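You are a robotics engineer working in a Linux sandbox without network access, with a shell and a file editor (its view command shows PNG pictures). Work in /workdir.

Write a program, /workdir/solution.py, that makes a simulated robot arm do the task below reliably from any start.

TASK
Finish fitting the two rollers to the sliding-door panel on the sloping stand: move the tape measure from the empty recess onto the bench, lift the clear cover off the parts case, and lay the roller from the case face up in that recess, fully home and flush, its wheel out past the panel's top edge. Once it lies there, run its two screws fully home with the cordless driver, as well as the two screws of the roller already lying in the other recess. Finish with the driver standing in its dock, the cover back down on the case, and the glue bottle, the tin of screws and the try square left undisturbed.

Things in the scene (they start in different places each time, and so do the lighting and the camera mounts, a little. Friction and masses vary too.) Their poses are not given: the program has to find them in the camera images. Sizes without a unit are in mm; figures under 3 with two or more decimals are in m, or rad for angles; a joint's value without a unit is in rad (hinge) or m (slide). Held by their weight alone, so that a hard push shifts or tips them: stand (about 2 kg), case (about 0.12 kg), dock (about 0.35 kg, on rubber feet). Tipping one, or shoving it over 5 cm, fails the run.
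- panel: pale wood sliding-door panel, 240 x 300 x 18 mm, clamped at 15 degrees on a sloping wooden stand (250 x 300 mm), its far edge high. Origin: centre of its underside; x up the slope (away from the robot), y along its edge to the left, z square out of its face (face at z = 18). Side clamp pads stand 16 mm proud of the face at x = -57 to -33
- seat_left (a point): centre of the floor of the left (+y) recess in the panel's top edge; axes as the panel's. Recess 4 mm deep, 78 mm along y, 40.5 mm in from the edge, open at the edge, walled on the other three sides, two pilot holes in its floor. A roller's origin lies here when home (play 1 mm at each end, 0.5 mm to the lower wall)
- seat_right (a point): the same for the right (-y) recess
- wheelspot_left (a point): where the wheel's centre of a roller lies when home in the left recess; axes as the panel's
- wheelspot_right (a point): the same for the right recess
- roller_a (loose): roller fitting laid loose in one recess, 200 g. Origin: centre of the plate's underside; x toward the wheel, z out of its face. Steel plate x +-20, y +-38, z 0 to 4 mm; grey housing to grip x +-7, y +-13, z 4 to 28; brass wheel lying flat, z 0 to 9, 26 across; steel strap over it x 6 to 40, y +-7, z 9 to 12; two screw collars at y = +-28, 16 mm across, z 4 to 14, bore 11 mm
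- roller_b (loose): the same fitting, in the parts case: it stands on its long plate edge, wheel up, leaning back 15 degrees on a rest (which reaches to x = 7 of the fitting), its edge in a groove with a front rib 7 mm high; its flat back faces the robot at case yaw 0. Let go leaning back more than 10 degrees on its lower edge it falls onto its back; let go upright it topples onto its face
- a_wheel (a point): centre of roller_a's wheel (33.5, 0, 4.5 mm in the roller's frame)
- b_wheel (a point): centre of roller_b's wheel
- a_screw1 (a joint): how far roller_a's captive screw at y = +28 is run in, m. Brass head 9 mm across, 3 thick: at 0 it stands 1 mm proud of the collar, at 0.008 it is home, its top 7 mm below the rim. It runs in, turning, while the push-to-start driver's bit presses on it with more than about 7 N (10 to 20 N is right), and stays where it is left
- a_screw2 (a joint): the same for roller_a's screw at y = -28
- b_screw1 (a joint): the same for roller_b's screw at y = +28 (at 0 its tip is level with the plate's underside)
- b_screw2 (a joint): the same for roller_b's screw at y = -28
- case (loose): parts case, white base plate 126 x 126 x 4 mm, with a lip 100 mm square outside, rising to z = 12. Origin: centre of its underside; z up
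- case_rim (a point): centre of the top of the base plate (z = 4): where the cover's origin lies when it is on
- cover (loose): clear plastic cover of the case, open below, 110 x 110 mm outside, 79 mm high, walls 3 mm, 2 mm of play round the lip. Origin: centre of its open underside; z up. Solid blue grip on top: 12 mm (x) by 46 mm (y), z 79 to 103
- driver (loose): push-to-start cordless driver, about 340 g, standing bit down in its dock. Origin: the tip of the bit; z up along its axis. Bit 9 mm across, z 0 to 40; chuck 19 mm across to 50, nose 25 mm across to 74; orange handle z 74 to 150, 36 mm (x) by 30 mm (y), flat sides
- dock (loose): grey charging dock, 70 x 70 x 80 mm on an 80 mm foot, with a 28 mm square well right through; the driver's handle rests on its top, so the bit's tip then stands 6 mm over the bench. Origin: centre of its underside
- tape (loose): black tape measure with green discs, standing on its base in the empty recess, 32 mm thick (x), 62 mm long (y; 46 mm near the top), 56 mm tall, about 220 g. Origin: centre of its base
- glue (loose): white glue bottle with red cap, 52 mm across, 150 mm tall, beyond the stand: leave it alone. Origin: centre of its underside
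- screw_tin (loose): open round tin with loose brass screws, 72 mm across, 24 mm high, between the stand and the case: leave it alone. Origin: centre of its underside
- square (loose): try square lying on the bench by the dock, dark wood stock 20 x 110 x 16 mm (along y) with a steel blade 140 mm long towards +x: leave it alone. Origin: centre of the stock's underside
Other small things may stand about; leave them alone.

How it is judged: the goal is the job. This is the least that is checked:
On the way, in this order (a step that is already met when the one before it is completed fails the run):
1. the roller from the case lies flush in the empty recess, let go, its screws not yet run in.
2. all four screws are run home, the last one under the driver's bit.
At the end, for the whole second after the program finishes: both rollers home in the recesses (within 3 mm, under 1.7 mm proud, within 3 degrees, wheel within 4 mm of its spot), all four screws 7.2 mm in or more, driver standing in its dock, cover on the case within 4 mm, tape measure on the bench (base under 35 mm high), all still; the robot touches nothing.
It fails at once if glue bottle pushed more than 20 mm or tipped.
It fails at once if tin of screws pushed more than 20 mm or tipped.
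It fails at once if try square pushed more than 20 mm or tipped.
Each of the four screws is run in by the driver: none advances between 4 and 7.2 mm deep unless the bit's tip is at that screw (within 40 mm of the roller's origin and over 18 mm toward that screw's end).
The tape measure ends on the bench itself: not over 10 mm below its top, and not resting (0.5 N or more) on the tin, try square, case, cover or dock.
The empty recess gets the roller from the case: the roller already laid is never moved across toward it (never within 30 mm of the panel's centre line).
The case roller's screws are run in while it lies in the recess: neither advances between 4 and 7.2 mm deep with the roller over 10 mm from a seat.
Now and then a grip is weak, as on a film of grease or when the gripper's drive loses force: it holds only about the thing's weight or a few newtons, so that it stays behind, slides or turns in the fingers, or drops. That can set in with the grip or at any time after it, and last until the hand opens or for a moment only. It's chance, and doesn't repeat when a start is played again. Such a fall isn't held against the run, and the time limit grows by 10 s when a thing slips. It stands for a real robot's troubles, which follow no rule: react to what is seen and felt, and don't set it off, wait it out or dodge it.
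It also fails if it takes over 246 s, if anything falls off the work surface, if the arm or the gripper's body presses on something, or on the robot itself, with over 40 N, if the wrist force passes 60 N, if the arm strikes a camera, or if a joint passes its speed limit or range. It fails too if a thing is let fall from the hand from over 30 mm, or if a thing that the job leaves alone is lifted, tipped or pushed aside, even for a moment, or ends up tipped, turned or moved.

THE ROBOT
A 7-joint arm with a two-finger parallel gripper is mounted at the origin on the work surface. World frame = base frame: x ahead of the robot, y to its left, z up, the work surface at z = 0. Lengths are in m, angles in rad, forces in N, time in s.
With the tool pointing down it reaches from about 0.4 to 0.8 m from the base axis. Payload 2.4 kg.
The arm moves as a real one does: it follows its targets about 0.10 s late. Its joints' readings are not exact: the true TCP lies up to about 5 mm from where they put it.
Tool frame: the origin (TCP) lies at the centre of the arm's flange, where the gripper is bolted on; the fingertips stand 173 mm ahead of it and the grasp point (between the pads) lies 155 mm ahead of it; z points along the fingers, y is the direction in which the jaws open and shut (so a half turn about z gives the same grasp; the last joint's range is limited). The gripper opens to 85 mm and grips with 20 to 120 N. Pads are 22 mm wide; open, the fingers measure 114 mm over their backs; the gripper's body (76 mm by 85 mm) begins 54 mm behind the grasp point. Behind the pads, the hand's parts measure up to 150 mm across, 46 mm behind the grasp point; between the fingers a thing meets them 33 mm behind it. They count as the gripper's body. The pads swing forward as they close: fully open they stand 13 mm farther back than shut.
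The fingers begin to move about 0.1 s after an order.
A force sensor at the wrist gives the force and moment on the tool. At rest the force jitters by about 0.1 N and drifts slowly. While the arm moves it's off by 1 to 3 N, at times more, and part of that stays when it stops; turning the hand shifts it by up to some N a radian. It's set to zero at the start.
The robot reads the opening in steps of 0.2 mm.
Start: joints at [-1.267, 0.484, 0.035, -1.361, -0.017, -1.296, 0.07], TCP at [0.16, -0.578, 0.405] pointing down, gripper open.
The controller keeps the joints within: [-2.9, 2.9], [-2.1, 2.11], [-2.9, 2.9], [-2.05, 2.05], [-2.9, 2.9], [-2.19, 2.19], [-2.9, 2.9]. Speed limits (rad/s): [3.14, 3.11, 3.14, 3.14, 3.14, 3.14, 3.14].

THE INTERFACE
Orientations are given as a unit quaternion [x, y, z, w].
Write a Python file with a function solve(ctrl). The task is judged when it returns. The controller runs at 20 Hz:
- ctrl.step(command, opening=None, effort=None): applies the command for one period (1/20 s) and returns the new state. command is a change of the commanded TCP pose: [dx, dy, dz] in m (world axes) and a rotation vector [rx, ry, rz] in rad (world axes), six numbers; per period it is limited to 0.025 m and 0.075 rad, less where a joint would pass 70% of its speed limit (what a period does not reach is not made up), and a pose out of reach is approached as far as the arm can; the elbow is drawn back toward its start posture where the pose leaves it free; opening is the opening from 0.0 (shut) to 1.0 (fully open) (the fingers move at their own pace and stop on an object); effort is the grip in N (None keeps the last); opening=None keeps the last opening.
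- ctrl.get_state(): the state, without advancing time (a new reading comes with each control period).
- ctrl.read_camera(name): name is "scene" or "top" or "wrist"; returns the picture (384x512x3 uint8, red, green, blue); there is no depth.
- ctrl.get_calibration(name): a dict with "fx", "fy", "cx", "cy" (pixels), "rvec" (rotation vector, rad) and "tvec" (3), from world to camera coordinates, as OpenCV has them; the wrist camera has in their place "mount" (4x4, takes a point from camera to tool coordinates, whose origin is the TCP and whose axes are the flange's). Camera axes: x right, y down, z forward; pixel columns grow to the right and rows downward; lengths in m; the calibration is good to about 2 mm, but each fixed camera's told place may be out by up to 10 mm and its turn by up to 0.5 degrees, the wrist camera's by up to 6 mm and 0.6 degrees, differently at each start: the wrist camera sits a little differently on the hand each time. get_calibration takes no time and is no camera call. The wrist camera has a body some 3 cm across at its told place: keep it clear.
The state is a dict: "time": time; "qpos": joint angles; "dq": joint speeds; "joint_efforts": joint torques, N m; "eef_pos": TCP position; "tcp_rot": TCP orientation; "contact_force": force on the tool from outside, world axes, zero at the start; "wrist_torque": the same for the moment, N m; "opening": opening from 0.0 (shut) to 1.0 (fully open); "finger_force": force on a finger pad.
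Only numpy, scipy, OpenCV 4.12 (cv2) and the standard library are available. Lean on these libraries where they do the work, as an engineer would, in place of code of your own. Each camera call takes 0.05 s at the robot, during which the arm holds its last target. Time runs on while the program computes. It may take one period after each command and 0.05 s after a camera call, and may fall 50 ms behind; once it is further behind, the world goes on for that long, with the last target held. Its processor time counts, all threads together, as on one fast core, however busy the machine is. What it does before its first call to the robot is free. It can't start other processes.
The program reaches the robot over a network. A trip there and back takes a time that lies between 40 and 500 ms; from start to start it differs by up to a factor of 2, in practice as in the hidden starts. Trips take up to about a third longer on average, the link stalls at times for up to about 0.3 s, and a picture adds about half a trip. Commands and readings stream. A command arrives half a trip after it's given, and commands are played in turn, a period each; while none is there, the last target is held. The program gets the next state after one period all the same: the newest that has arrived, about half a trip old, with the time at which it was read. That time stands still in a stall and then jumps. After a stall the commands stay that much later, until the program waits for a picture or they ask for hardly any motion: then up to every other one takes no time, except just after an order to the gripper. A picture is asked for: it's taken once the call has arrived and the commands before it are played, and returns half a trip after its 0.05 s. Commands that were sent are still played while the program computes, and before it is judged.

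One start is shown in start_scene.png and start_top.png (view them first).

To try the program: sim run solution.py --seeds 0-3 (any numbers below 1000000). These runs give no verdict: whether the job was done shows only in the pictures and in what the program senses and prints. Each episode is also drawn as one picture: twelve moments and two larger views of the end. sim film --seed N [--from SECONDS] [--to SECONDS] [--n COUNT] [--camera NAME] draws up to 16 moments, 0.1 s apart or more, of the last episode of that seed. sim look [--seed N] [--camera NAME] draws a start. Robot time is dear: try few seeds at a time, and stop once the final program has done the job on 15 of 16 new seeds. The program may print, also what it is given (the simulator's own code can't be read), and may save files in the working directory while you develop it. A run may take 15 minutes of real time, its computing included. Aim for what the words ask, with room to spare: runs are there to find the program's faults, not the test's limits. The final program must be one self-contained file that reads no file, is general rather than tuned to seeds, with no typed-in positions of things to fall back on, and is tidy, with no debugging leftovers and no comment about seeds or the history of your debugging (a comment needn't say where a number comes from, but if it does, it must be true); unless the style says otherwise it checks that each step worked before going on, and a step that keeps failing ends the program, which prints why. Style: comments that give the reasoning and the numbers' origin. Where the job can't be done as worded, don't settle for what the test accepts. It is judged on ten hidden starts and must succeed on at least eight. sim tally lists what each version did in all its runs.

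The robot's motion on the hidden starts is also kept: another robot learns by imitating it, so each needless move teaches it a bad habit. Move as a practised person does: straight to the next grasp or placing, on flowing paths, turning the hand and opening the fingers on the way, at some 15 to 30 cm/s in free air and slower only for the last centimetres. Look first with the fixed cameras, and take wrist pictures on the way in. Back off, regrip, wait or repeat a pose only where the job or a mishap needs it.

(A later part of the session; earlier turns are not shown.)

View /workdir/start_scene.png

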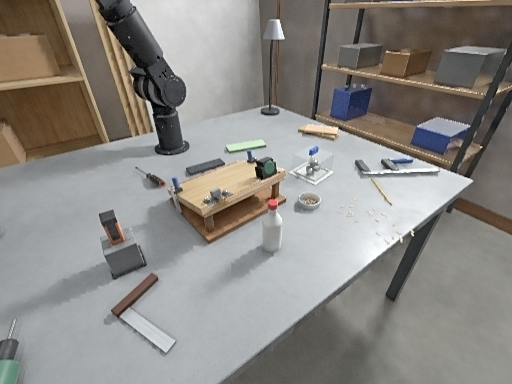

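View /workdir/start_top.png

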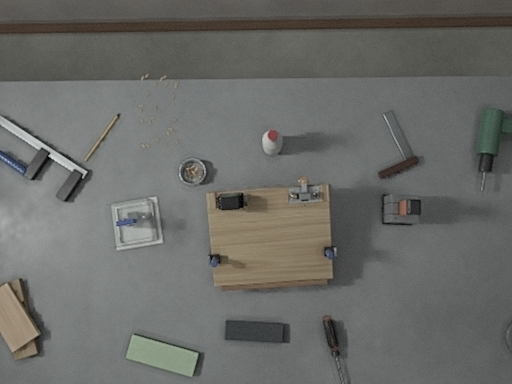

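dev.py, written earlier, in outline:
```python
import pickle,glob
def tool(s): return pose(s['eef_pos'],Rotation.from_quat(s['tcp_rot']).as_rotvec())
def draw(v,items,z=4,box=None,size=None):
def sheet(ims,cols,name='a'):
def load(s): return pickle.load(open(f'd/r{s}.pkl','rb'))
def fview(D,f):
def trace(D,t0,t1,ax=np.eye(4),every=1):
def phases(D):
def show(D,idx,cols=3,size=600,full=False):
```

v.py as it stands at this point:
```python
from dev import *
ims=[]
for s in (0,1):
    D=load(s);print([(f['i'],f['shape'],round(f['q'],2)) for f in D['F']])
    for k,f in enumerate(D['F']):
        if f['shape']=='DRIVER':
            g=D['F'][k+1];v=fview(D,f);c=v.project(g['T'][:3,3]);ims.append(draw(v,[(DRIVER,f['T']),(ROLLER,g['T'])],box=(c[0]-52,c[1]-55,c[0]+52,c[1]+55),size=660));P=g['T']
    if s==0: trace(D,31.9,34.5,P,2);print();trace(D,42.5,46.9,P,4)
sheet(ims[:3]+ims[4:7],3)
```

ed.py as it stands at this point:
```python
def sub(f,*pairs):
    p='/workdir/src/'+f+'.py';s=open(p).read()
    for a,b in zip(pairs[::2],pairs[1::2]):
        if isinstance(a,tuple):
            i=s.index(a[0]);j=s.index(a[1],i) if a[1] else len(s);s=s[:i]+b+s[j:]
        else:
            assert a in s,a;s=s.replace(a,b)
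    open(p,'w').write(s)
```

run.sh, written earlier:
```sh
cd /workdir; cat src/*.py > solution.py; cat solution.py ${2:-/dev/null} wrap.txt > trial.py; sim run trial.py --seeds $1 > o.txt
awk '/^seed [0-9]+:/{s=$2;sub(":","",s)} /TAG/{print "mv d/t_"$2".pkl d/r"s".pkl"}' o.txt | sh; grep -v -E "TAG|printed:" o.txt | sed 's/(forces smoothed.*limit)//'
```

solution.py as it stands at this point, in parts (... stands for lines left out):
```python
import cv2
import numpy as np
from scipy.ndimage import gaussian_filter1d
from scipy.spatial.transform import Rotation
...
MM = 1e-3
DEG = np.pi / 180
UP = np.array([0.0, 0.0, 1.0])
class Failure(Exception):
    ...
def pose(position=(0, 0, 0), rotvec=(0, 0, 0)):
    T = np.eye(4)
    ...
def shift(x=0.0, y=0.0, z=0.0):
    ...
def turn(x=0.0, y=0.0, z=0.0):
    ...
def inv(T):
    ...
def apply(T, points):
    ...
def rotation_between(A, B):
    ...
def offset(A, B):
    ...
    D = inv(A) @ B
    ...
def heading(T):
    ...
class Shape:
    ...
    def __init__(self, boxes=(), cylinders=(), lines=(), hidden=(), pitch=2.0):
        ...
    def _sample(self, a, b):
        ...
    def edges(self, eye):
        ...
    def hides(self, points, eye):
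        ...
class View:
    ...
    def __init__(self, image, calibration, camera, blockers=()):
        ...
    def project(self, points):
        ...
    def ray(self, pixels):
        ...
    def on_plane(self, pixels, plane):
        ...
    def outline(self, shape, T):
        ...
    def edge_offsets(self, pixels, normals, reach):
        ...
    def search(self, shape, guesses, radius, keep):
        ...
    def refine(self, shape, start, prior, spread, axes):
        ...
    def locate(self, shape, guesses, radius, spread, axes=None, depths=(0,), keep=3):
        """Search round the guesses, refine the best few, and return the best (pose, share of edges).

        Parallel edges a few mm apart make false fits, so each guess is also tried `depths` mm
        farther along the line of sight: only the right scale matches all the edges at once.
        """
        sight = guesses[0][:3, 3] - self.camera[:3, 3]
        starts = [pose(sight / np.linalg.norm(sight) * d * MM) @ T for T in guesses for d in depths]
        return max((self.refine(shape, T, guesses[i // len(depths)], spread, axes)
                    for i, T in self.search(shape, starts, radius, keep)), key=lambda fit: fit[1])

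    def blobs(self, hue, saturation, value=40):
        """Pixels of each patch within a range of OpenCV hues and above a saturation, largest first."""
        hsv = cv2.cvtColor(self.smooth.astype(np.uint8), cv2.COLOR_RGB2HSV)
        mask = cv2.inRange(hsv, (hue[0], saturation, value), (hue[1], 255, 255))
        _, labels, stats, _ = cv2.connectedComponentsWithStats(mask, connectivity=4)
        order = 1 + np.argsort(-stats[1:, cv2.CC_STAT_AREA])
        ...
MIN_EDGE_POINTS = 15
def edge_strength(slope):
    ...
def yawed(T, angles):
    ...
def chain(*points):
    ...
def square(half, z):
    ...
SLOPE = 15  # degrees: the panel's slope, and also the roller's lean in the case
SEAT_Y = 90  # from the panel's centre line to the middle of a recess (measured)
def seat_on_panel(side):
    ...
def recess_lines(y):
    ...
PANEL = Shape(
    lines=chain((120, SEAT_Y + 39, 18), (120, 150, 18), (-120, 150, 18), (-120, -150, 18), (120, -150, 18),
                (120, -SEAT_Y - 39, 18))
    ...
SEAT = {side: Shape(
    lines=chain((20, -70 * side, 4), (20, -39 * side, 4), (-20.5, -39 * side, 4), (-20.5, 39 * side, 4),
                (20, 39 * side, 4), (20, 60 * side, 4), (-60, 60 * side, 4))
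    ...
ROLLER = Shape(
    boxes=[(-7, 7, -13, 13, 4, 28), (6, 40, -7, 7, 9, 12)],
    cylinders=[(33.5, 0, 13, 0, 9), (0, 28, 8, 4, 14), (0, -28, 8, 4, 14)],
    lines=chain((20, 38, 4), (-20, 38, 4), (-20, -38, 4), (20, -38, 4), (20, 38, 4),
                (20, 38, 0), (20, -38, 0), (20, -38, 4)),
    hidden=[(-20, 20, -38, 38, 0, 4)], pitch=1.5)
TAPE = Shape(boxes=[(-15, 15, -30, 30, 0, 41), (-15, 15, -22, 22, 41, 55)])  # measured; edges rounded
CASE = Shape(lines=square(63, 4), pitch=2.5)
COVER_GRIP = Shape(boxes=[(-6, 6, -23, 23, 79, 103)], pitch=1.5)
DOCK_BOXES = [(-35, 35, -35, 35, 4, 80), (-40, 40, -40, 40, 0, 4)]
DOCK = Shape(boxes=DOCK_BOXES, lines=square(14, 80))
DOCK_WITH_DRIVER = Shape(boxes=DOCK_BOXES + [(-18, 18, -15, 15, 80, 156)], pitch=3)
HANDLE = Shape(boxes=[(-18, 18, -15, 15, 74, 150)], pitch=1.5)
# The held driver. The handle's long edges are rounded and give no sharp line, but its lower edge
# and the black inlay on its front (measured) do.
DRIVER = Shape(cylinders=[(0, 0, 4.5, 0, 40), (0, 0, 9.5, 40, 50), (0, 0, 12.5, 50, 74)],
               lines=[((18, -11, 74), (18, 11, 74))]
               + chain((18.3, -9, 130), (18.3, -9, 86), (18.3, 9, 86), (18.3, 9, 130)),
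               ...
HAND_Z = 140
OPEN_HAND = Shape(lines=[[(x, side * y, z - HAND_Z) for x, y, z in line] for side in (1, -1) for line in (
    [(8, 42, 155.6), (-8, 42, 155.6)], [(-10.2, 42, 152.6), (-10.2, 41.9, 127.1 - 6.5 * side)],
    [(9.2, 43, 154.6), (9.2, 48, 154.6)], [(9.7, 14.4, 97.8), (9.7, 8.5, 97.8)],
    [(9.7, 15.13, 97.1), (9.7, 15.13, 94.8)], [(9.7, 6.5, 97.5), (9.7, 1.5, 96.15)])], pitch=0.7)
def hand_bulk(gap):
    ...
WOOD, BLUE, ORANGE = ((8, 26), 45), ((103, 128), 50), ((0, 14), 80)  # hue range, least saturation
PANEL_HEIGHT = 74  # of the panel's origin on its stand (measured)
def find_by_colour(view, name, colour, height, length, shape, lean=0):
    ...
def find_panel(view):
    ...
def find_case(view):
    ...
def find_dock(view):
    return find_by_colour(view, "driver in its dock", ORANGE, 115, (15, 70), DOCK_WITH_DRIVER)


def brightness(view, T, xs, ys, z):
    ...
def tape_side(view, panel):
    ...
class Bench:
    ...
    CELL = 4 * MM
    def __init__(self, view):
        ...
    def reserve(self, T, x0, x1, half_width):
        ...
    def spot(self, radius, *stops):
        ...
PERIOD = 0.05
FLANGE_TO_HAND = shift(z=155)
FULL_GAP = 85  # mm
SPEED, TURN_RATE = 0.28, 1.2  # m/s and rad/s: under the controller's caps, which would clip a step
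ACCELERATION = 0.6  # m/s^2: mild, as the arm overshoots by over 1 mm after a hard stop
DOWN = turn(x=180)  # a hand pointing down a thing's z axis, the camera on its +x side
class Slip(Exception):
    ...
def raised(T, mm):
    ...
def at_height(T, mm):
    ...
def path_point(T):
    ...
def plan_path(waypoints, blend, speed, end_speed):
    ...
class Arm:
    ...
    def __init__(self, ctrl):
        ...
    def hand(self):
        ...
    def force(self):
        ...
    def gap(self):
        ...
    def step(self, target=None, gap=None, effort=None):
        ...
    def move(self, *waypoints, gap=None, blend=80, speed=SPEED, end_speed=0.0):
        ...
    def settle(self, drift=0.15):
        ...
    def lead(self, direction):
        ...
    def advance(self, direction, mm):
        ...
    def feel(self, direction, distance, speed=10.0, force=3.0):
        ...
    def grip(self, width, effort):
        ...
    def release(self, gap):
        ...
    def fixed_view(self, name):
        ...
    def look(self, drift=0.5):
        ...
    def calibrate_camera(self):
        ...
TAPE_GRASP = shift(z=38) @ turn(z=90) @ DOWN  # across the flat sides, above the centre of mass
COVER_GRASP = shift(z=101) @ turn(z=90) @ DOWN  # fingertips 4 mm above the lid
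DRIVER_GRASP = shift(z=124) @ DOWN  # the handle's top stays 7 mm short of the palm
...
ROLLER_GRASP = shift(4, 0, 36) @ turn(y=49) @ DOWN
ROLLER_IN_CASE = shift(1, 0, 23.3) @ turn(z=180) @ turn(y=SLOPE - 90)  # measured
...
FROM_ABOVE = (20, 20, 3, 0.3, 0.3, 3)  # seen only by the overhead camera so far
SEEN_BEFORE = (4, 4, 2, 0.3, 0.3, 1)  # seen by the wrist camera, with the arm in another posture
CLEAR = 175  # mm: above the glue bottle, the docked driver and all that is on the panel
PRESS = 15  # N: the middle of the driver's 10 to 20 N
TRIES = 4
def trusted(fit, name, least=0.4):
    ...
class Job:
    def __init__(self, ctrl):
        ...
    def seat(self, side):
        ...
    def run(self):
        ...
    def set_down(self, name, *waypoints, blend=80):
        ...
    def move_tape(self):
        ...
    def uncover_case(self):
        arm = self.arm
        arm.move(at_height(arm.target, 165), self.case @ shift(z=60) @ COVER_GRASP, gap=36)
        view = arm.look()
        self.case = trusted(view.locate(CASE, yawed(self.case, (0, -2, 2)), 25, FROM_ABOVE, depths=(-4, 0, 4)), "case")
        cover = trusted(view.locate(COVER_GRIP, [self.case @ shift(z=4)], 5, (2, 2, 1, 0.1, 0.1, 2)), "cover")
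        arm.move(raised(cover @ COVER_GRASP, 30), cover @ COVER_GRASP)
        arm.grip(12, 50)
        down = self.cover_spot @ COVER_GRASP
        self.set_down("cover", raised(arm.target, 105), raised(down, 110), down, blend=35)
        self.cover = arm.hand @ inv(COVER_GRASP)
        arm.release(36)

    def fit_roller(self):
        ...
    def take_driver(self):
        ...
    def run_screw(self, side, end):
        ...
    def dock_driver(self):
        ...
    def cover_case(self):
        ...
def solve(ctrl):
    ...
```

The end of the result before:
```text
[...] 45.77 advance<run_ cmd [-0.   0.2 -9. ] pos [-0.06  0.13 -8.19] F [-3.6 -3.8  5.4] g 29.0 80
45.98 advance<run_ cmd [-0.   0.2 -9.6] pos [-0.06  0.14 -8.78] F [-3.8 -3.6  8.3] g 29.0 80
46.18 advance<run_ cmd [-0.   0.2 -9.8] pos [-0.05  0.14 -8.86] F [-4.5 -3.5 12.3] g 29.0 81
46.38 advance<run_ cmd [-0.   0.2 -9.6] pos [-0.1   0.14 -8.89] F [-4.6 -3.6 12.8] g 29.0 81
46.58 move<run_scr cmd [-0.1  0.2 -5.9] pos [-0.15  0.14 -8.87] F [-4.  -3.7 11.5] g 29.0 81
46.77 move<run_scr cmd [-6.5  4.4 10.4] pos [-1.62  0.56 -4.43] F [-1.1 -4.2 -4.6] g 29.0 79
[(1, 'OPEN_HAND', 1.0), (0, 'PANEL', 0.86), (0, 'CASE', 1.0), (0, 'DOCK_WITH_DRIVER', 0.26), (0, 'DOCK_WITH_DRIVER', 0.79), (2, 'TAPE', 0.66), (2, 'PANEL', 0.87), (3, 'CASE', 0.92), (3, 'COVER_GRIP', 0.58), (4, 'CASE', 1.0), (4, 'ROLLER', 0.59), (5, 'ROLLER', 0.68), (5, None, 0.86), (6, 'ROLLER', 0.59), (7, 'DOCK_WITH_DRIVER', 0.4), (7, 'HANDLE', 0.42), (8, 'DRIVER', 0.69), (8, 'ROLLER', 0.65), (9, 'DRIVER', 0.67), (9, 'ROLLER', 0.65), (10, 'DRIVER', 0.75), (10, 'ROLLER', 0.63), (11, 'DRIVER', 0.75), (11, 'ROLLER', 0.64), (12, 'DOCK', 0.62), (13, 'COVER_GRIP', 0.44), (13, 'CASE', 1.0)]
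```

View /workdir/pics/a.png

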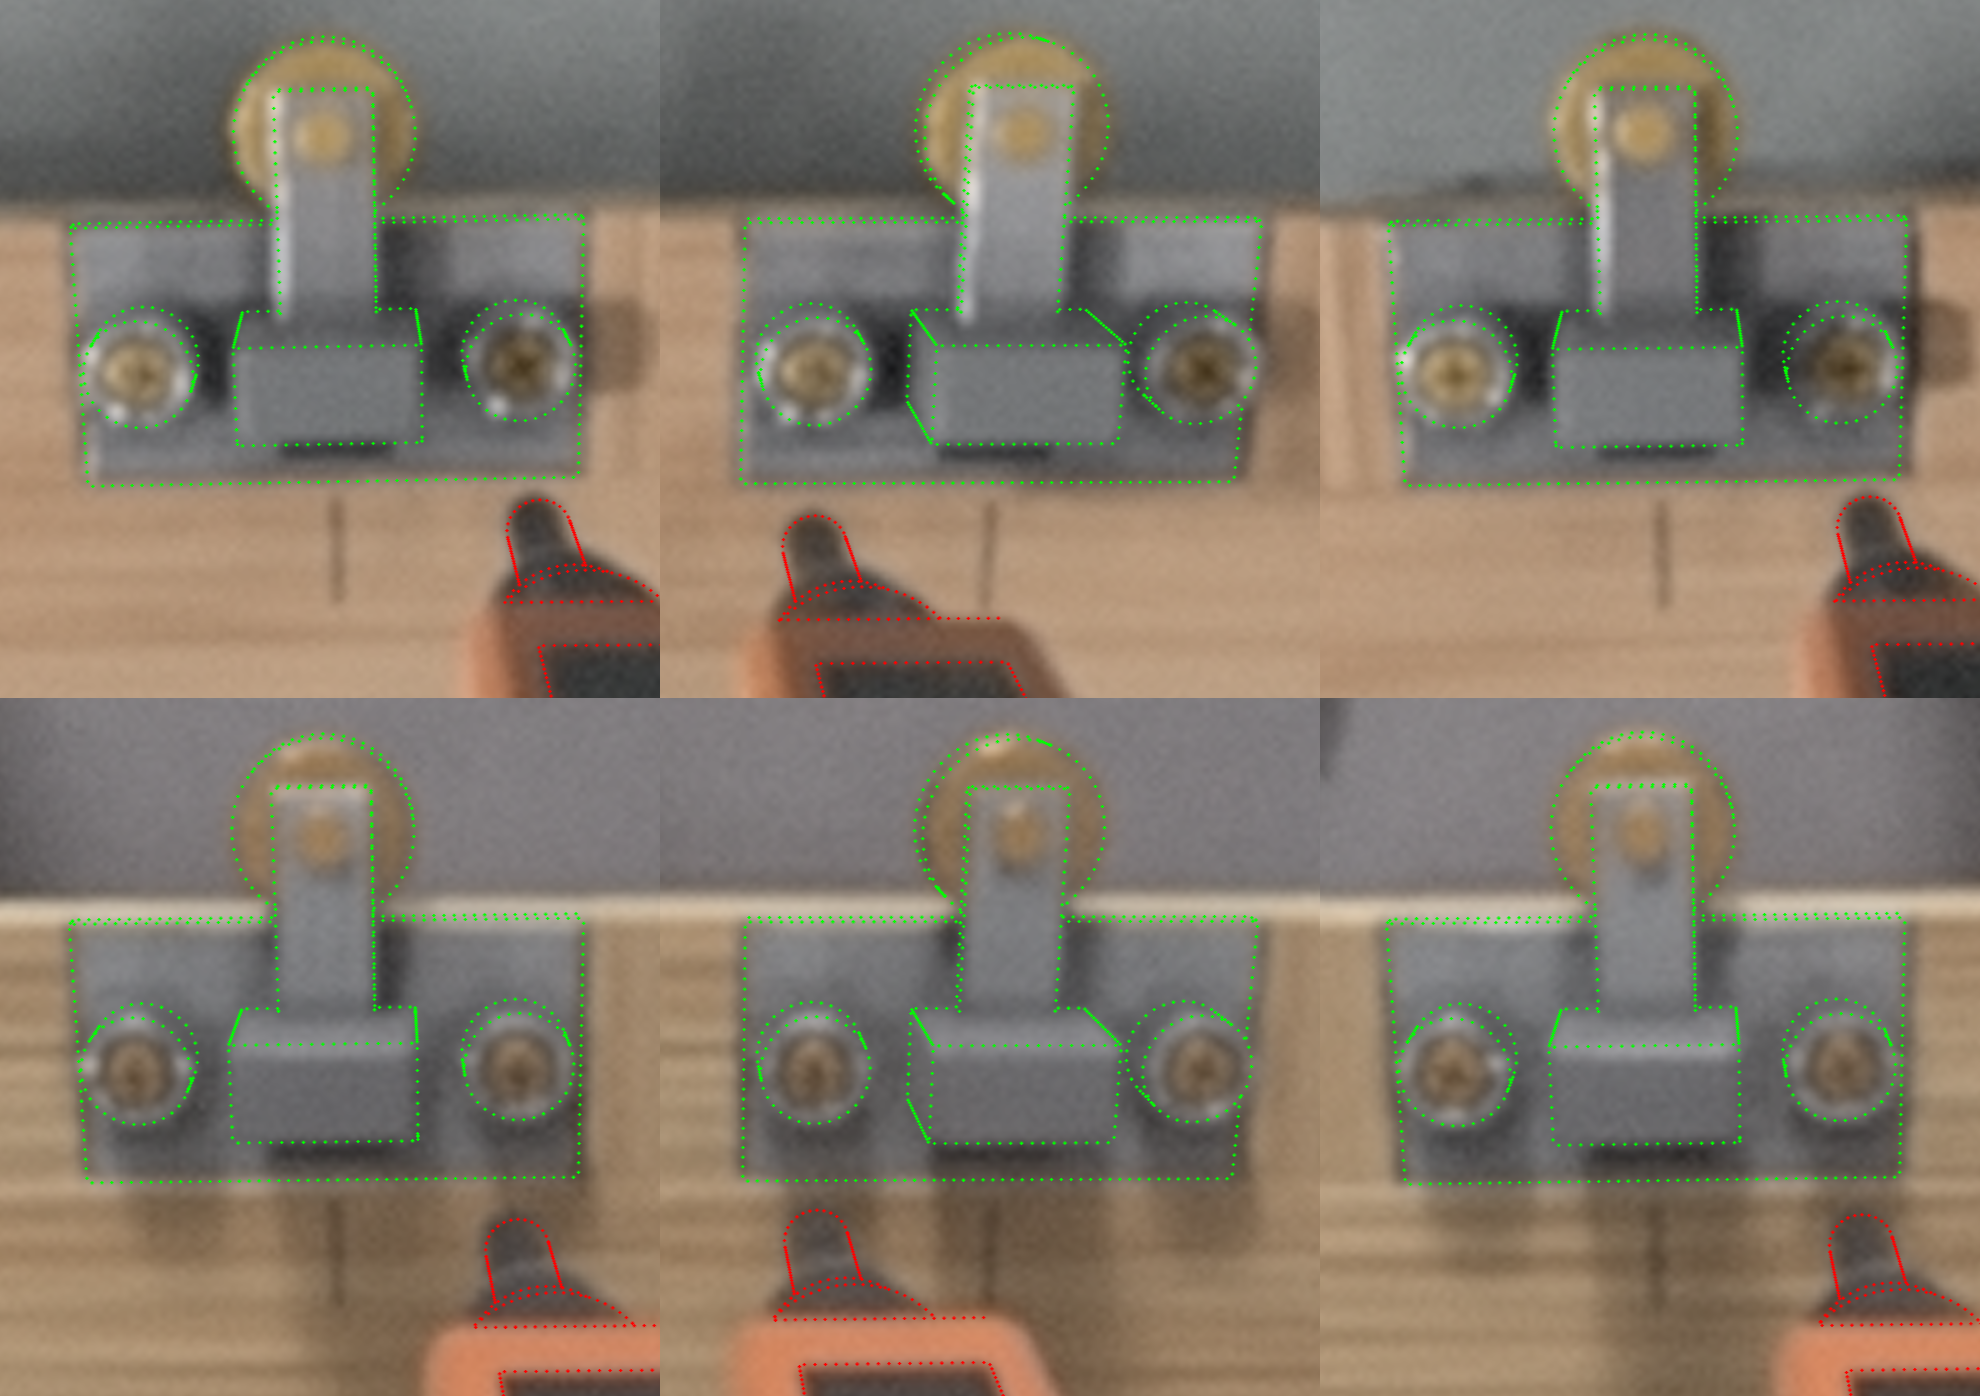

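```bash
cd /workdir; export OPENBLAS_NUM_THREADS=1; cat > v.py <<'E'
from dev import *
ims=[]
BIT=Shape(cylinders=[(0,0,4.5,0,40)],hidden=[(-12,12,-12,12,40,74)],pitch=.5)
COL=Shape(cylinders=[(0,28,5.3,13.9,14),(0,-28,5.3,13.9,14)],pitch=.7)
for s in (0,1):
    D=load(s);L=D['L']
    for k,f in enumerate(D['F']):
        if f['shape']=='DRIVER':
            g=D['F'][k+1];R=g['T'][:3,:3];t=D['I'][f['i']][2]['time'];v=fview(D,f)
            b,q=v.locate(BIT,[f['T']],1,(2,2,.01,.01,.01,.01),axes=f['T']);c,q2=v.locate(COL,[g['T']],1,(2,2,.01,.01,.01,1),axes=g['T'])
            a=[i for i,l in enumerate(L) if l[2]['time']>t and 'feel' in l[3]][0];e=[i for i in range(a,len(L)) if 'feel' not in L[i][3]][0]
            z=[i for i in range(e,len(L)) if 'advance<run' in L[i][3] and 'advance' not in L[i+1][3]][0]
            W=lambda a,b:np.mean([np.r_[l[2]['contact_force']@R,l[2]['wrist_torque']@R] for l in L[a:b]],0)
            w=W(z-7,z+1)-W(max(a,e-14),e-3);m=w[3:]-np.cross([0,0,-.279],w[:3])
            print(s,w,'d',np.array([-m[1],m[0]])/w[2]*1e3,'bit',offset(f['T'],b)[0][:2],'col',offset(g['T'],c)[0][:2],offset(g['T'],c)[1][2].round(1))
    for i in (7,12,13): fs=[f for f in D['F'] if f['i']==i];ims.append(draw(fview(D,fs[0]),[(globals()[f['shape']],f['T']) for f in fs],size=500))
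sheet(ims,3)
E
python3 v.py
```

View /workdir/pics/a.png

```text
0 [-0.47  1.9  13.99  0.56  0.11 -0.  ] d [1.55 2.44] bit [0.27 1.1 ] col [0.71 0.29] 0.1
0 [-2.3  -0.1  13.95 -0.07  0.69  0.  ] d [-3.4  -2.76] bit [0.07 0.72] col [ 0.34 -0.09] -0.2
0 [-2.02 -2.5  15.34 -0.79  0.49 -0.  ] d [ 4.88 -6.21] bit [-0.15  0.54] col [ 0.81 -0.09] 0.4
0 [-3.46  0.41 14.07  0.08  0.97 -0.01] d [-0.68 -2.49] bit [-0.04  0.25] col [0.74 0.35] -0.4
1 [ 0.57  1.82 15.21  0.56 -0.16  0.01] d [0.26 3.44] bit [1.13 0.39] col [0.42 0.12] -0.1
1 [-0.01  1.05 14.59  0.29 -0.    0.  ] d [ 0.43 -0.45] bit [ 1.32 -0.25] col [ 0.44 -0.21] 0.0
1 [ 0.45  1.1  15.64  0.28 -0.16 -0.  ] d [ 2.07 -1.38] bit [0.13 0.18] col [ 0.07 -0.03] 0.0
1 [-1.82  1.04 14.55  0.31  0.64 -0.02] d [-9.25  1.1 ] bit [0.26 0.18] col [ 0.5  -0.21] -0.0
```

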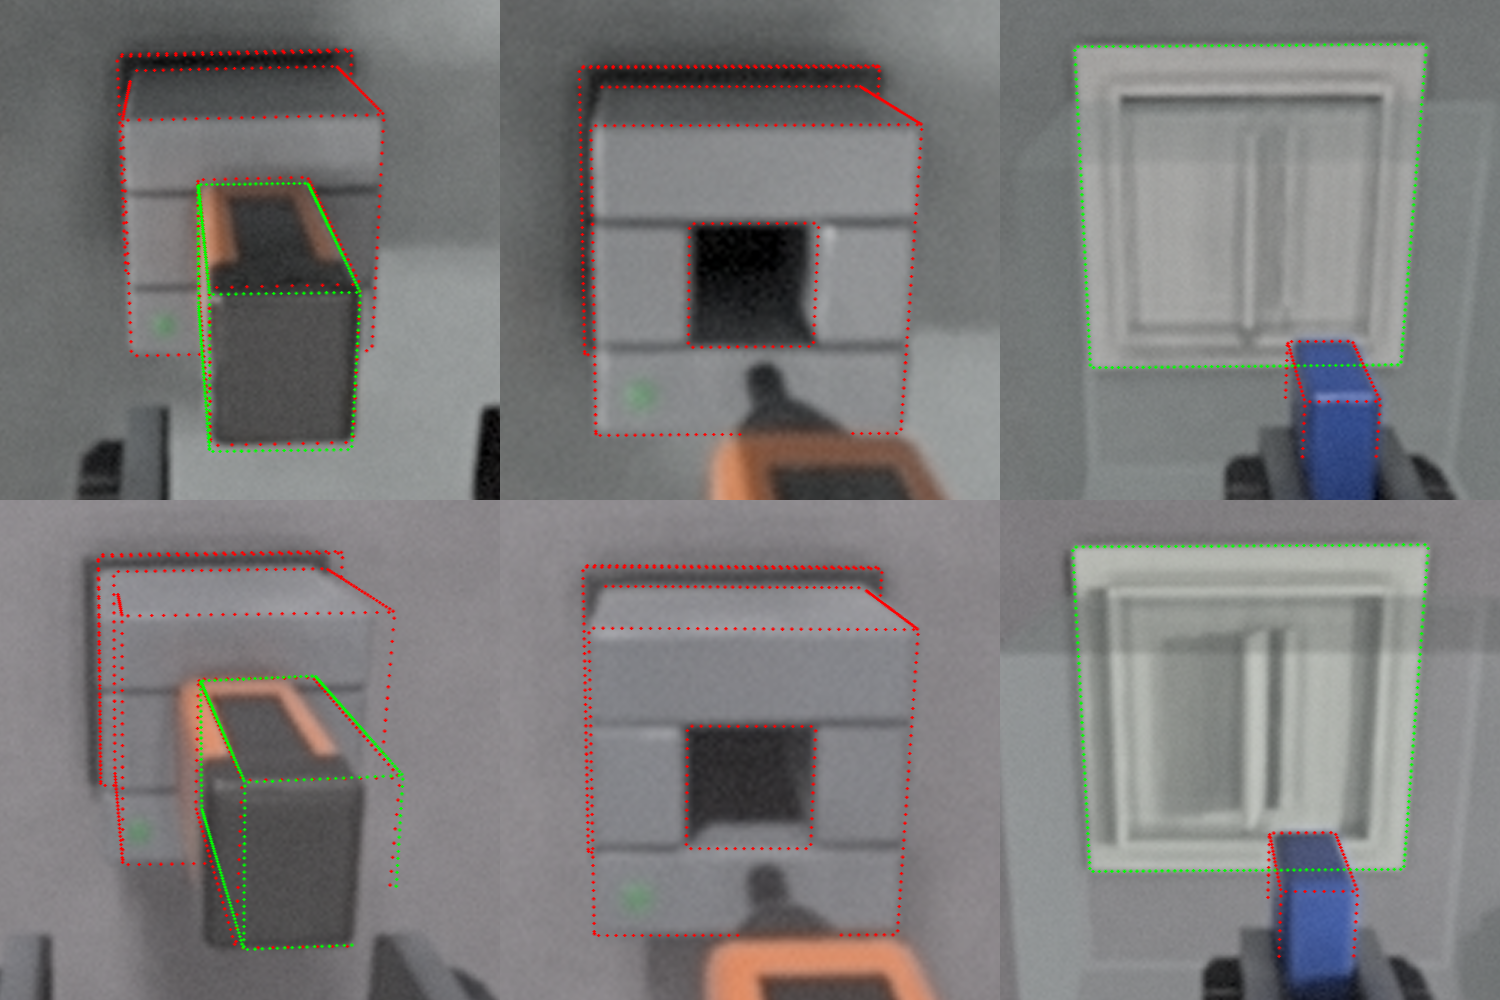

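```bash
cd /workdir; export OPENBLAS_NUM_THREADS=1; cat > v.py <<'E'
from dev import *
ims=[]
G=Shape(boxes=[(-5.6,5.6,-22.3,22.3,79,102.5)],pitch=1.5)
for s in (0,1):
    D=load(s);print([(f['shape'],round(f['T'][2,3]*1e3,1)) for f in D['F'] if f['shape'] in('CASE','COVER_GRIP','DOCK','DOCK_WITH_DRIVER','PANEL')])
    print([(round(l[2]['time'],1),round(l[1]*85),round((tool(D['L'][k+3][2])@FLANGE_TO_HAND)[2,3]*1e3,1)) for k,l in enumerate(D['L']) if l[1] is not None and 'move<' not in l[3]])
    t=D['I'][14][2]['time']
    if s==0: trace(D,t-1.2,t-.3,every=2)
    for i in (3,14):
        v,H=wview(D,i);C,q=v.locate(CASE,[D['F'][-1]['T']],5,(9,9,9,.2,.2,2));T,q2=v.locate(G,[C@shift(z=4)],5,(3,3,3,.2,.2,2));print(C[2,3]*1e3,offset(C,T),q2);ims.append(draw(v,[(CASE,C),(G,T)],size=500))
sheet(ims,4)
E
python3 v.py | sed 's/np.float64//g'
```

View /workdir/pics/a.png

```text
[('PANEL', (73.9)), ('CASE', (0.1)), ('DOCK_WITH_DRIVER', (0.0)), ('PANEL', (72.9)), ('CASE', (3.5)), ('COVER_GRIP', (7.4)), ('CASE', (2.7)), ('DOCK_WITH_DRIVER', (1.5)), ('DOCK', (1.4)), ('COVER_GRIP', (98.8)), ('CASE', (4.0))]
[(5.1, 0, (150.7)), (7.9, 48, (42.8)), (10.7, 0, (108.1)), (13.7, 36, (104.6)), (17.4, 0, (38.5)), (24.3, 38, (150.0)), (28.4, 0, (132.2)), (57.9, 50, (132.1)), (62.4, 0, (105.5)), (67.1, 36, (112.0))]
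66.57 advance<feel cmd [-0.  -0.  -2.5] pos [0. 0. 0.] F [-1.1 -3.7 -1.7] g 10.5 55
66.67 advance<feel cmd [-0.  -0.  -3.7] pos [-0.08 -0.06 -1.45] F [-0.7 -3.6 -1.5] g 10.5 55
66.77 advance<feel cmd [-0.  -0.  -4.9] pos [-0.1  -0.07 -2.19] F [-0.9 -3.6 -1.3] g 10.5 55
66.87 advance<feel cmd [-0.  -0.  -5.5] pos [-0.08 -0.06 -2.72] F [-0.9 -3.3 -1.5] g 10.5 55
66.97 advance<feel cmd [-0.  -0.  -6.1] pos [ 0.03 -0.05 -3.47] F [-1.6 -4.3  2.3] g 10.5 56
67.08 advance<feel cmd [-0.  -0.  -3.7] pos [ 0.12 -0.18 -3.87] F [-3.8 -5.5 11.3] g 10.5 57
67.17 release<cove cmd [-0.  -0.  -3.7] pos [ 0.07 -0.2  -3.88] F [-4.6 -5.7 13.6] g 10.5 57
67.27 release<cove cmd [-0.  -0.  -3.7] pos [ 0.01 -0.2  -3.9 ] F [-4.9 -5.7 16.4] g 10.5 58
67.37 release<cove cmd [-0.  -0.  -3.7] pos [-0.01 -0.23 -3.87] F [-2.9 -5.1 10.1] g 10.5 57
3.7397754715786875 (array([-0.63, -1.07,  3.86]), array([ 0.01, -0.02,  0.3 ])) 0.6339869281045751
3.768512435237515 (array([0.66, 0.01, 4.21]), array([ 0.01, -0.01,  0.44])) 0.8444444444444444
[('PANEL', (73.9)), ('CASE', (0.2)), ('DOCK_WITH_DRIVER', (0.0)), ('DOCK_WITH_DRIVER', (-0.1)), ('PANEL', (73.4)), ('CASE', (4.6)), ('COVER_GRIP', (8.6)), ('CASE', (2.6)), ('DOCK_WITH_DRIVER', (1.4)), ('DOCK', (1.4)), ('COVER_GRIP', (100.0)), ('CASE', (4.5))]
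[(5.0, 0, (152.7)), (8.5, 48, (45.1)), (11.4, 0, (109.3)), (14.6, 36, (104.9)), (18.3, 0, (38.5)), (25.1, 38, (148.5)), (28.6, 0, (131.8)), (55.6, 50, (130.8)), (59.9, 0, (105.9)), (64.6, 36, (109.8))]
4.936860500689551 (array([-1.46, -0.42,  4.46]), array([ 0.01, -0.01,  0.32])) 0.728
4.148212511723464 (array([ 0.63, -0.03,  4.06]), array([ 0. , -0. ,  0.8])) 0.7640449438202247
```

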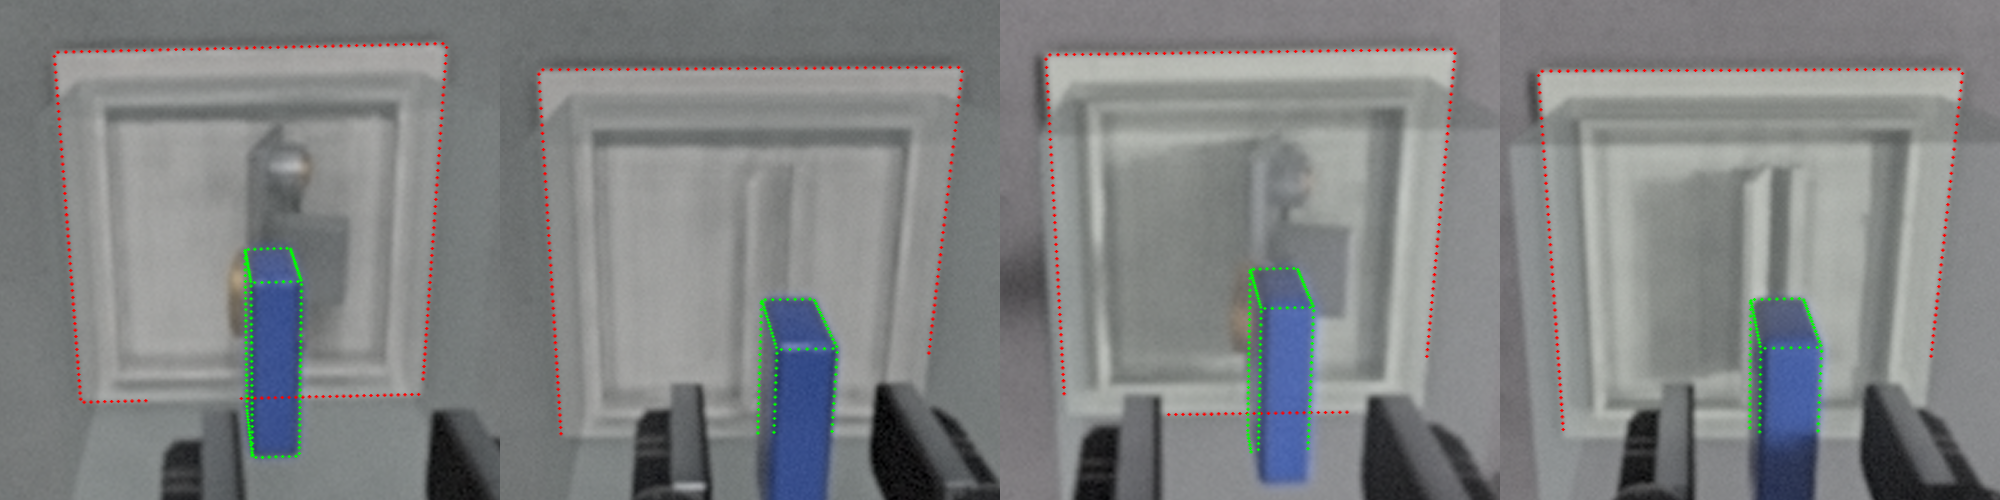

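```bash
cd /workdir; export OPENBLAS_NUM_THREADS=1; python3 - <<'E'
from ed import sub
sub('a_fit',
("        starts = [pose(sight","    def blobs"),'''        starts = [pose(sight / np.linalg.norm(sight) * d * MM) @ T for T in guesses for d in depths]
        per_guess = len(depths)
        if radius * MM > 0.07 * np.linalg.norm(sight):  # so wide that the perspective changes: search it in tiles
            tiles = [self.camera[:3, :2] @ (u, v) * radius * MM / 2 for u in (-1, 1) for v in (-1, 1)]
            starts = [pose(tile) @ T for T in starts for tile in [np.zeros(3)] + tiles]
            per_guess, radius = per_guess * 5, radius * 0.55
        return max((self.refine(shape, T, guesses[i // per_guess], spread, axes)
                    for i, T in self.search(shape, starts, radius, keep)), key=lambda fit: fit[1])

''')
E
cat > v.py <<'E'
from dev import *
import time
BIT=Shape(cylinders=[(0,0,4.5,0,40)],hidden=[(-12,12,-12,12,40,74)],pitch=.5)
for s,tch in ((0,[-2.1,-.5,1.1,.3]),(1,[-3.9,-.1,-1.3,-.1])):
    D=load(s);n=0
    for k,f in enumerate(D['F']):
        if f['i']==7 and f['shape']=='DOCK_WITH_DRIVER': t=time.time();T,q=fview(D,f).locate(DOCK_WITH_DRIVER,f['guesses'],*f['a']);print(offset(f['T'],T),q,time.time()-t,offset(f['guesses'][0],T))
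        if f['shape']=='DRIVER':
            g=D['F'][k+1];v=fview(D,g);sd=[-1,-1,1,1][n]
            P,q=v.locate(PANEL,[g['guesses'][0]@inv(seat_on_panel(sd))],6,(4,4,4,.3,.3,1),depths=range(-6,7,2))
            v=fview(D,f);H=wview(D,f['i'])[1];d=H@inv(DRIVER_GRASP);T,q2=v.locate(DRIVER,[H@turn(x=a)@inv(DRIVER_GRASP) for a in(0,-1.5,1.5)],5,(3,3,.1,2,2,.1),axes=d);b,q3=v.locate(BIT,[T],1,(2,2,.01,.01,.01,.01),axes=d)
            T2,q4=v.locate(DRIVER,[T],3,(3,3,9,2,2,.1),axes=d,depths=(-4,0,4))
            print('panel z - touch',(offset(g['T'],P@seat_on_panel(sd))[0][2]-tch[n]).round(1),round(q,2),*offset(d,T),round(q2,2),offset(d,b)[0],round(q3,2),offset(d,T2)[0]);n+=1
E
python3 v.py
```

```text
(array([ 0.01, -0.03,  0.03]), array([-0.  , -0.01,  0.03])) 0.7002724795640327 0.15764904022216797 (array([-5.74,  1.42,  1.46]), array([-0.09, -0.13,  1.07]))
panel z - touch 2.4 0.75 [ 0.85 -0.86 -0.  ] [ 0.4  -0.49 -0.  ] 0.72 [ 0.76 -0.2  -0.  ] 0.7 [ 2.06  0.42 -1.23]
panel z - touch 3.9 0.72 [ 0.91 -0.7  -0.  ] [ 0.49 -0.53 -0.01] 0.72 [ 0.78 -0.3  -0.  ] 0.74 [ 1.29 -0.02 -2.68]
panel z - touch 4.3 0.77 [ 3.2   0.71 -0.  ] [ 1.29 -1.94 -0.01] 0.76 [ 0.72 -0.31 -0.  ] 0.69 [ 2.88  0.64 -2.75]
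panel z - touch 5.0 0.71 [2.67 0.54 0.04] [ 1.16 -1.6   0.02] 0.75 [ 0.99 -0.34  0.04] 0.7 [ 3.17  0.66 -0.05]
(array([-0.13,  5.01, -0.6 ]), array([-0.53, -0.12,  1.12])) 0.675 0.1555931568145752 (array([  0.32, -18.7 ,   0.95]), array([-0.17, -0.02,  1.73]))
panel z - touch 2.9 0.72 [-1.57  1.59  0.  ] [ 1.34 -1.14  0.  ] 0.74 [-1.54  1.46  0.  ] 0.54 [-0.26  1.89  0.69]
panel z - touch 3.8 0.76 [-0.35  2.28  0.04] [ 1.72 -1.82  0.02] 0.8 [-0.81  1.13  0.04] 0.63 [0.65 2.73 0.91]
panel z - touch 5.4 0.78 [0.07 2.34 0.05] [ 1.77 -2.1   0.03] 0.85 [-1.48  1.93  0.05] 0.91 [0.97 2.74 1.48]
panel z - touch -1.0 0.81 [-0.95  2.36  0.04] [ 1.73 -1.43  0.02] 0.77 [-1.59  2.22  0.04] 0.67 [0.7  2.92 1.06]
```

```bash
cd /workdir; export OPENBLAS_NUM_THREADS=1; cat > v.py <<'E'
from dev import *
ims=[]
for r in (4.5,4.2):
  BIT=Shape(cylinders=[(0,0,r,0,40)],hidden=[(-13,13,-13,13,40,74)],pitch=.5)
  for s in (0,1):
    D=load(s)
    for k,f in enumerate(D['F']):
        if f['shape']=='DRIVER':
            v=fview(D,f);H=wview(D,f['i'])[1];d=H@inv(DRIVER_GRASP);T,q2=v.locate(DRIVER,[d],5,(3,3,.1,.7,.4,.1),axes=d);b,q3=v.locate(BIT,[T],2.5,(3,3,.01,.01,.01,.01),axes=d)
            print(*offset(d,T),round(q2,2),offset(d,b)[0],round(q3,2))
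            if r==4.2: c=v.project(d[:3,3]);ims.append(draw(v,[(BIT,b),(DRIVER,b)][:1+(f['i']==8)],box=(c[0]-16,c[1]-10,c[0]+24,c[1]+30),size=440))
sheet(ims,4)
E
python3 v.py
```

View /workdir/pics/a.png

```text
[ 0.34 -1.35 -0.  ] [ 0.12 -0.14 -0.  ] 0.73 [ 0.72 -0.19 -0.  ] 0.81
[ 0.42 -1.04 -0.  ] [ 0.28 -0.18 -0.01] 0.74 [ 0.75 -0.31 -0.  ] 0.86
[ 0.44 -0.99 -0.  ] [ 0.32 -0.18 -0.01] 0.64 [ 0.57 -0.29 -0.  ] 0.84
[ 0.31 -0.86 -0.  ] [ 0.33 -0.12 -0.  ] 0.71 [ 0.79 -0.33 -0.  ] 0.83
[-3.27  1.26 -0.  ] [ 1.13 -0.09 -0.  ] 0.67 [-2.21  2.44 -0.  ] 0.72
[-3.    0.93 -0.  ] [ 0.92 -0.13 -0.01] 0.66 [-1.09  1.48 -0.  ] 0.61
[-3.46  1.27  0.  ] [ 1.14 -0.02 -0.01] 0.67 [-2.16  1.9   0.  ] 0.8
[-3.3   1.12 -0.  ] [ 1.05 -0.07 -0.  ] 0.69 [-1.73  2.12 -0.  ] 0.78
[ 0.34 -1.35 -0.  ] [ 0.12 -0.14 -0.  ] 0.73 [ 1.04 -0.39 -0.  ] 0.85
[ 0.42 -1.04 -0.  ] [ 0.28 -0.18 -0.01] 0.74 [ 1.11 -0.49 -0.  ] 0.9
[ 0.44 -0.99 -0.  ] [ 0.32 -0.18 -0.01] 0.64 [ 0.9  -0.47 -0.  ] 0.88
[ 0.31 -0.86 -0.  ] [ 0.33 -0.12 -0.  ] 0.71 [ 1.1  -0.51 -0.  ] 0.9
[-3.27  1.26 -0.  ] [ 1.13 -0.09 -0.  ] 0.67 [-1.75  2.23 -0.  ] 0.93
[-3.    0.93 -0.  ] [ 0.92 -0.13 -0.01] 0.66 [-0.87  1.65 -0.  ] 1.0
[-3.46  1.27  0.  ] [ 1.14 -0.02 -0.01] 0.67 [-1.4   1.81  0.  ] 0.85
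[-3.3   1.12 -0.  ] [ 1.05 -0.07 -0.  ] 0.69 [-1.43  1.86 -0.  ] 1.0
```

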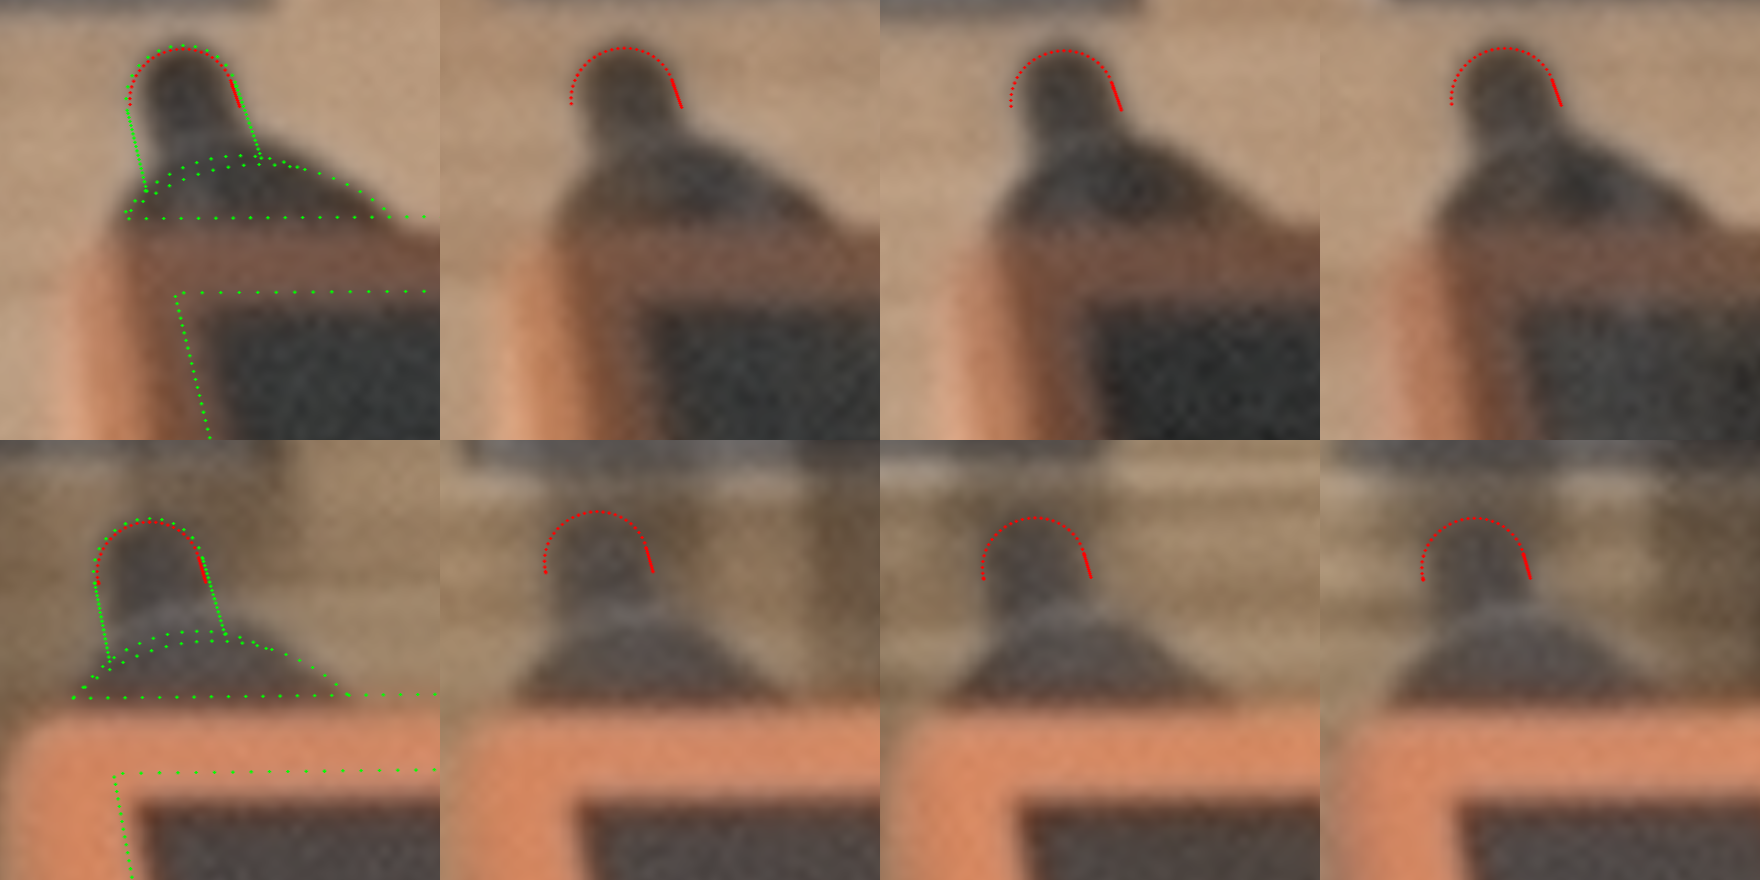

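```bash
cd /workdir; export OPENBLAS_NUM_THREADS=1; cp d/r0.pkl d/rA.pkl; cp d/r1.pkl d/rB.pkl; cat > x1.txt <<'E'
def solve(ctrl):
    j=Job(ctrl);a=j.arm;S=j.seat(-1)
    a.move(S@shift(-20,0,20)@DRIVER_GRASP);a.look(.15)
    for p in [(0,0,20),(1,0,20),(0,0,20),(-1,0,20),(-3,0,20),(0,0,20),(0,-1,20),(0,-3,20),(0,-2,20),(0,0,20),(0,3,20),(0,3,35),(0,3,20),(0,3,10)]:
        a.move(S@shift(*p)@DRIVER_GRASP)
        for i in range(4): a.step()
        a.look(.1)
E
sh run.sh 2 x1.txt; cat > v.py <<'E'
from dev import *
D=load(2);P=D['F'][1]['T'];P=wview(D,3)[0].locate(PANEL,[P],25,FROM_ABOVE,depths=range(-6,7,2))[0];H0=wview(D,3)[1]
for i in range(2,len(D['I'])):
    v,H=wview(D,i);T,q=v.locate(PANEL,[P],3,(4,4,4,.001,.001,.001),axes=P);R,q=v.locate(ROLLER,[P@seat_on_panel(1)],3,(4,4,.01,.001,.001,1),axes=P)
    print((H-H0)[:3,3]@P[:3,:3]*1e3,offset(P,T)[0],offset(P@seat_on_panel(1),R)[0][:2],(D['I'][i][2]['qpos']-D['I'][i-1][2]['qpos'])*1e3)
E
python3 v.py
```

```text
seed 2: ran (15.1 s, 0.1 s of it while the program computed)
  peaks : {'wrist_N': 0.73, 'joint_speed': 0.14}
seed 2 drawn, picture: /workdir/pics/film_25_2.png
1 run
[-20.    -0.31   0.02] [0.01 0.25 0.03] [-0.52  0.28] [ 874.73 -276.06  191.98 -412.55  -17.62  393.11 -130.51]
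[0. 0. 0.] [-0.    0.   -0.02] [-0.39  0.4 ] [ 69.36  46.79 -71.27  74.63  10.9  -25.79  -7.87]
[ 1.    0.05 -0.13] [-0.03 -0.04  0.09] [-0.43  0.05] [ 26.2    7.12 -31.26   9.86  10.13  -1.95  -8.36]
[-0.17  0.13 -0.14] [-0.37  0.06  0.05] [-0.76  0.22] [ 21.88   2.73 -26.91   2.81   9.49  -0.02  -8.07]
[-1.04  0.12 -0.18] [0.04 0.05 0.1 ] [-0.39  0.28] [ 20.86   2.67 -25.78   2.43   9.19   1.23  -7.75]
[-3.15  0.15 -0.06] [0.15 0.02 0.12] [-0.22  0.21] [ 27.72   2.04 -34.52   0.77  12.71   1.97 -10.72]
[ 0.03  0.11 -0.1 ] [-0.11  0.1   0.16] [-0.6   0.27] [ 12.84   8.62 -14.9   13.02   5.03  -4.48  -3.49]
[ 0.01 -0.88 -0.13] [-0.08  0.14  0.16] [-0.57  0.16] [  7.31   2.61 -11.47   3.11   4.97  -0.74  -5.76]
[-0.01 -2.88 -0.12] [-0.17  0.16  0.13] [-0.68  0.16] [  4.77   2.79 -10.84   3.46   5.41  -0.86  -7.88]
[ 0.   -1.87 -0.12] [-0.08  0.08  0.14] [-0.6   0.09] [ 8.22  1.13 -7.68  1.12  2.31 -0.01  0.43]
[-0.25  0.15 -0.21] [-0.32  0.1   0.08] [-0.72  0.11] [ 9.67  0.6  -7.07  0.08  1.47  0.    2.4 ]
[-0.04  3.03  0.07] [-0.19  0.29  0.2 ] [-0.63  0.54] [12.48  0.16 -8.13  0.31  0.99  0.62  4.25]
[ 0.08  3.18 15.23] [-0.31  0.03  0.22] [-0.77  0.28] [  5.82 -18.83  -7.77  13.44   1.98 -31.83  -1.61]
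[-0.07  3.13 -0.43] [-0.25  0.17  0.16] [-0.65  0.5 ] [  4.13  22.31  -4.55 -10.52   3.19  31.41  -2.49]
[ -0.27   3.12 -10.42] [-0.29  0.22  0.17] [-0.71  0.47] [ 2.89 14.22 -3.24 -6.92  2.48 20.98 -1.91]
```

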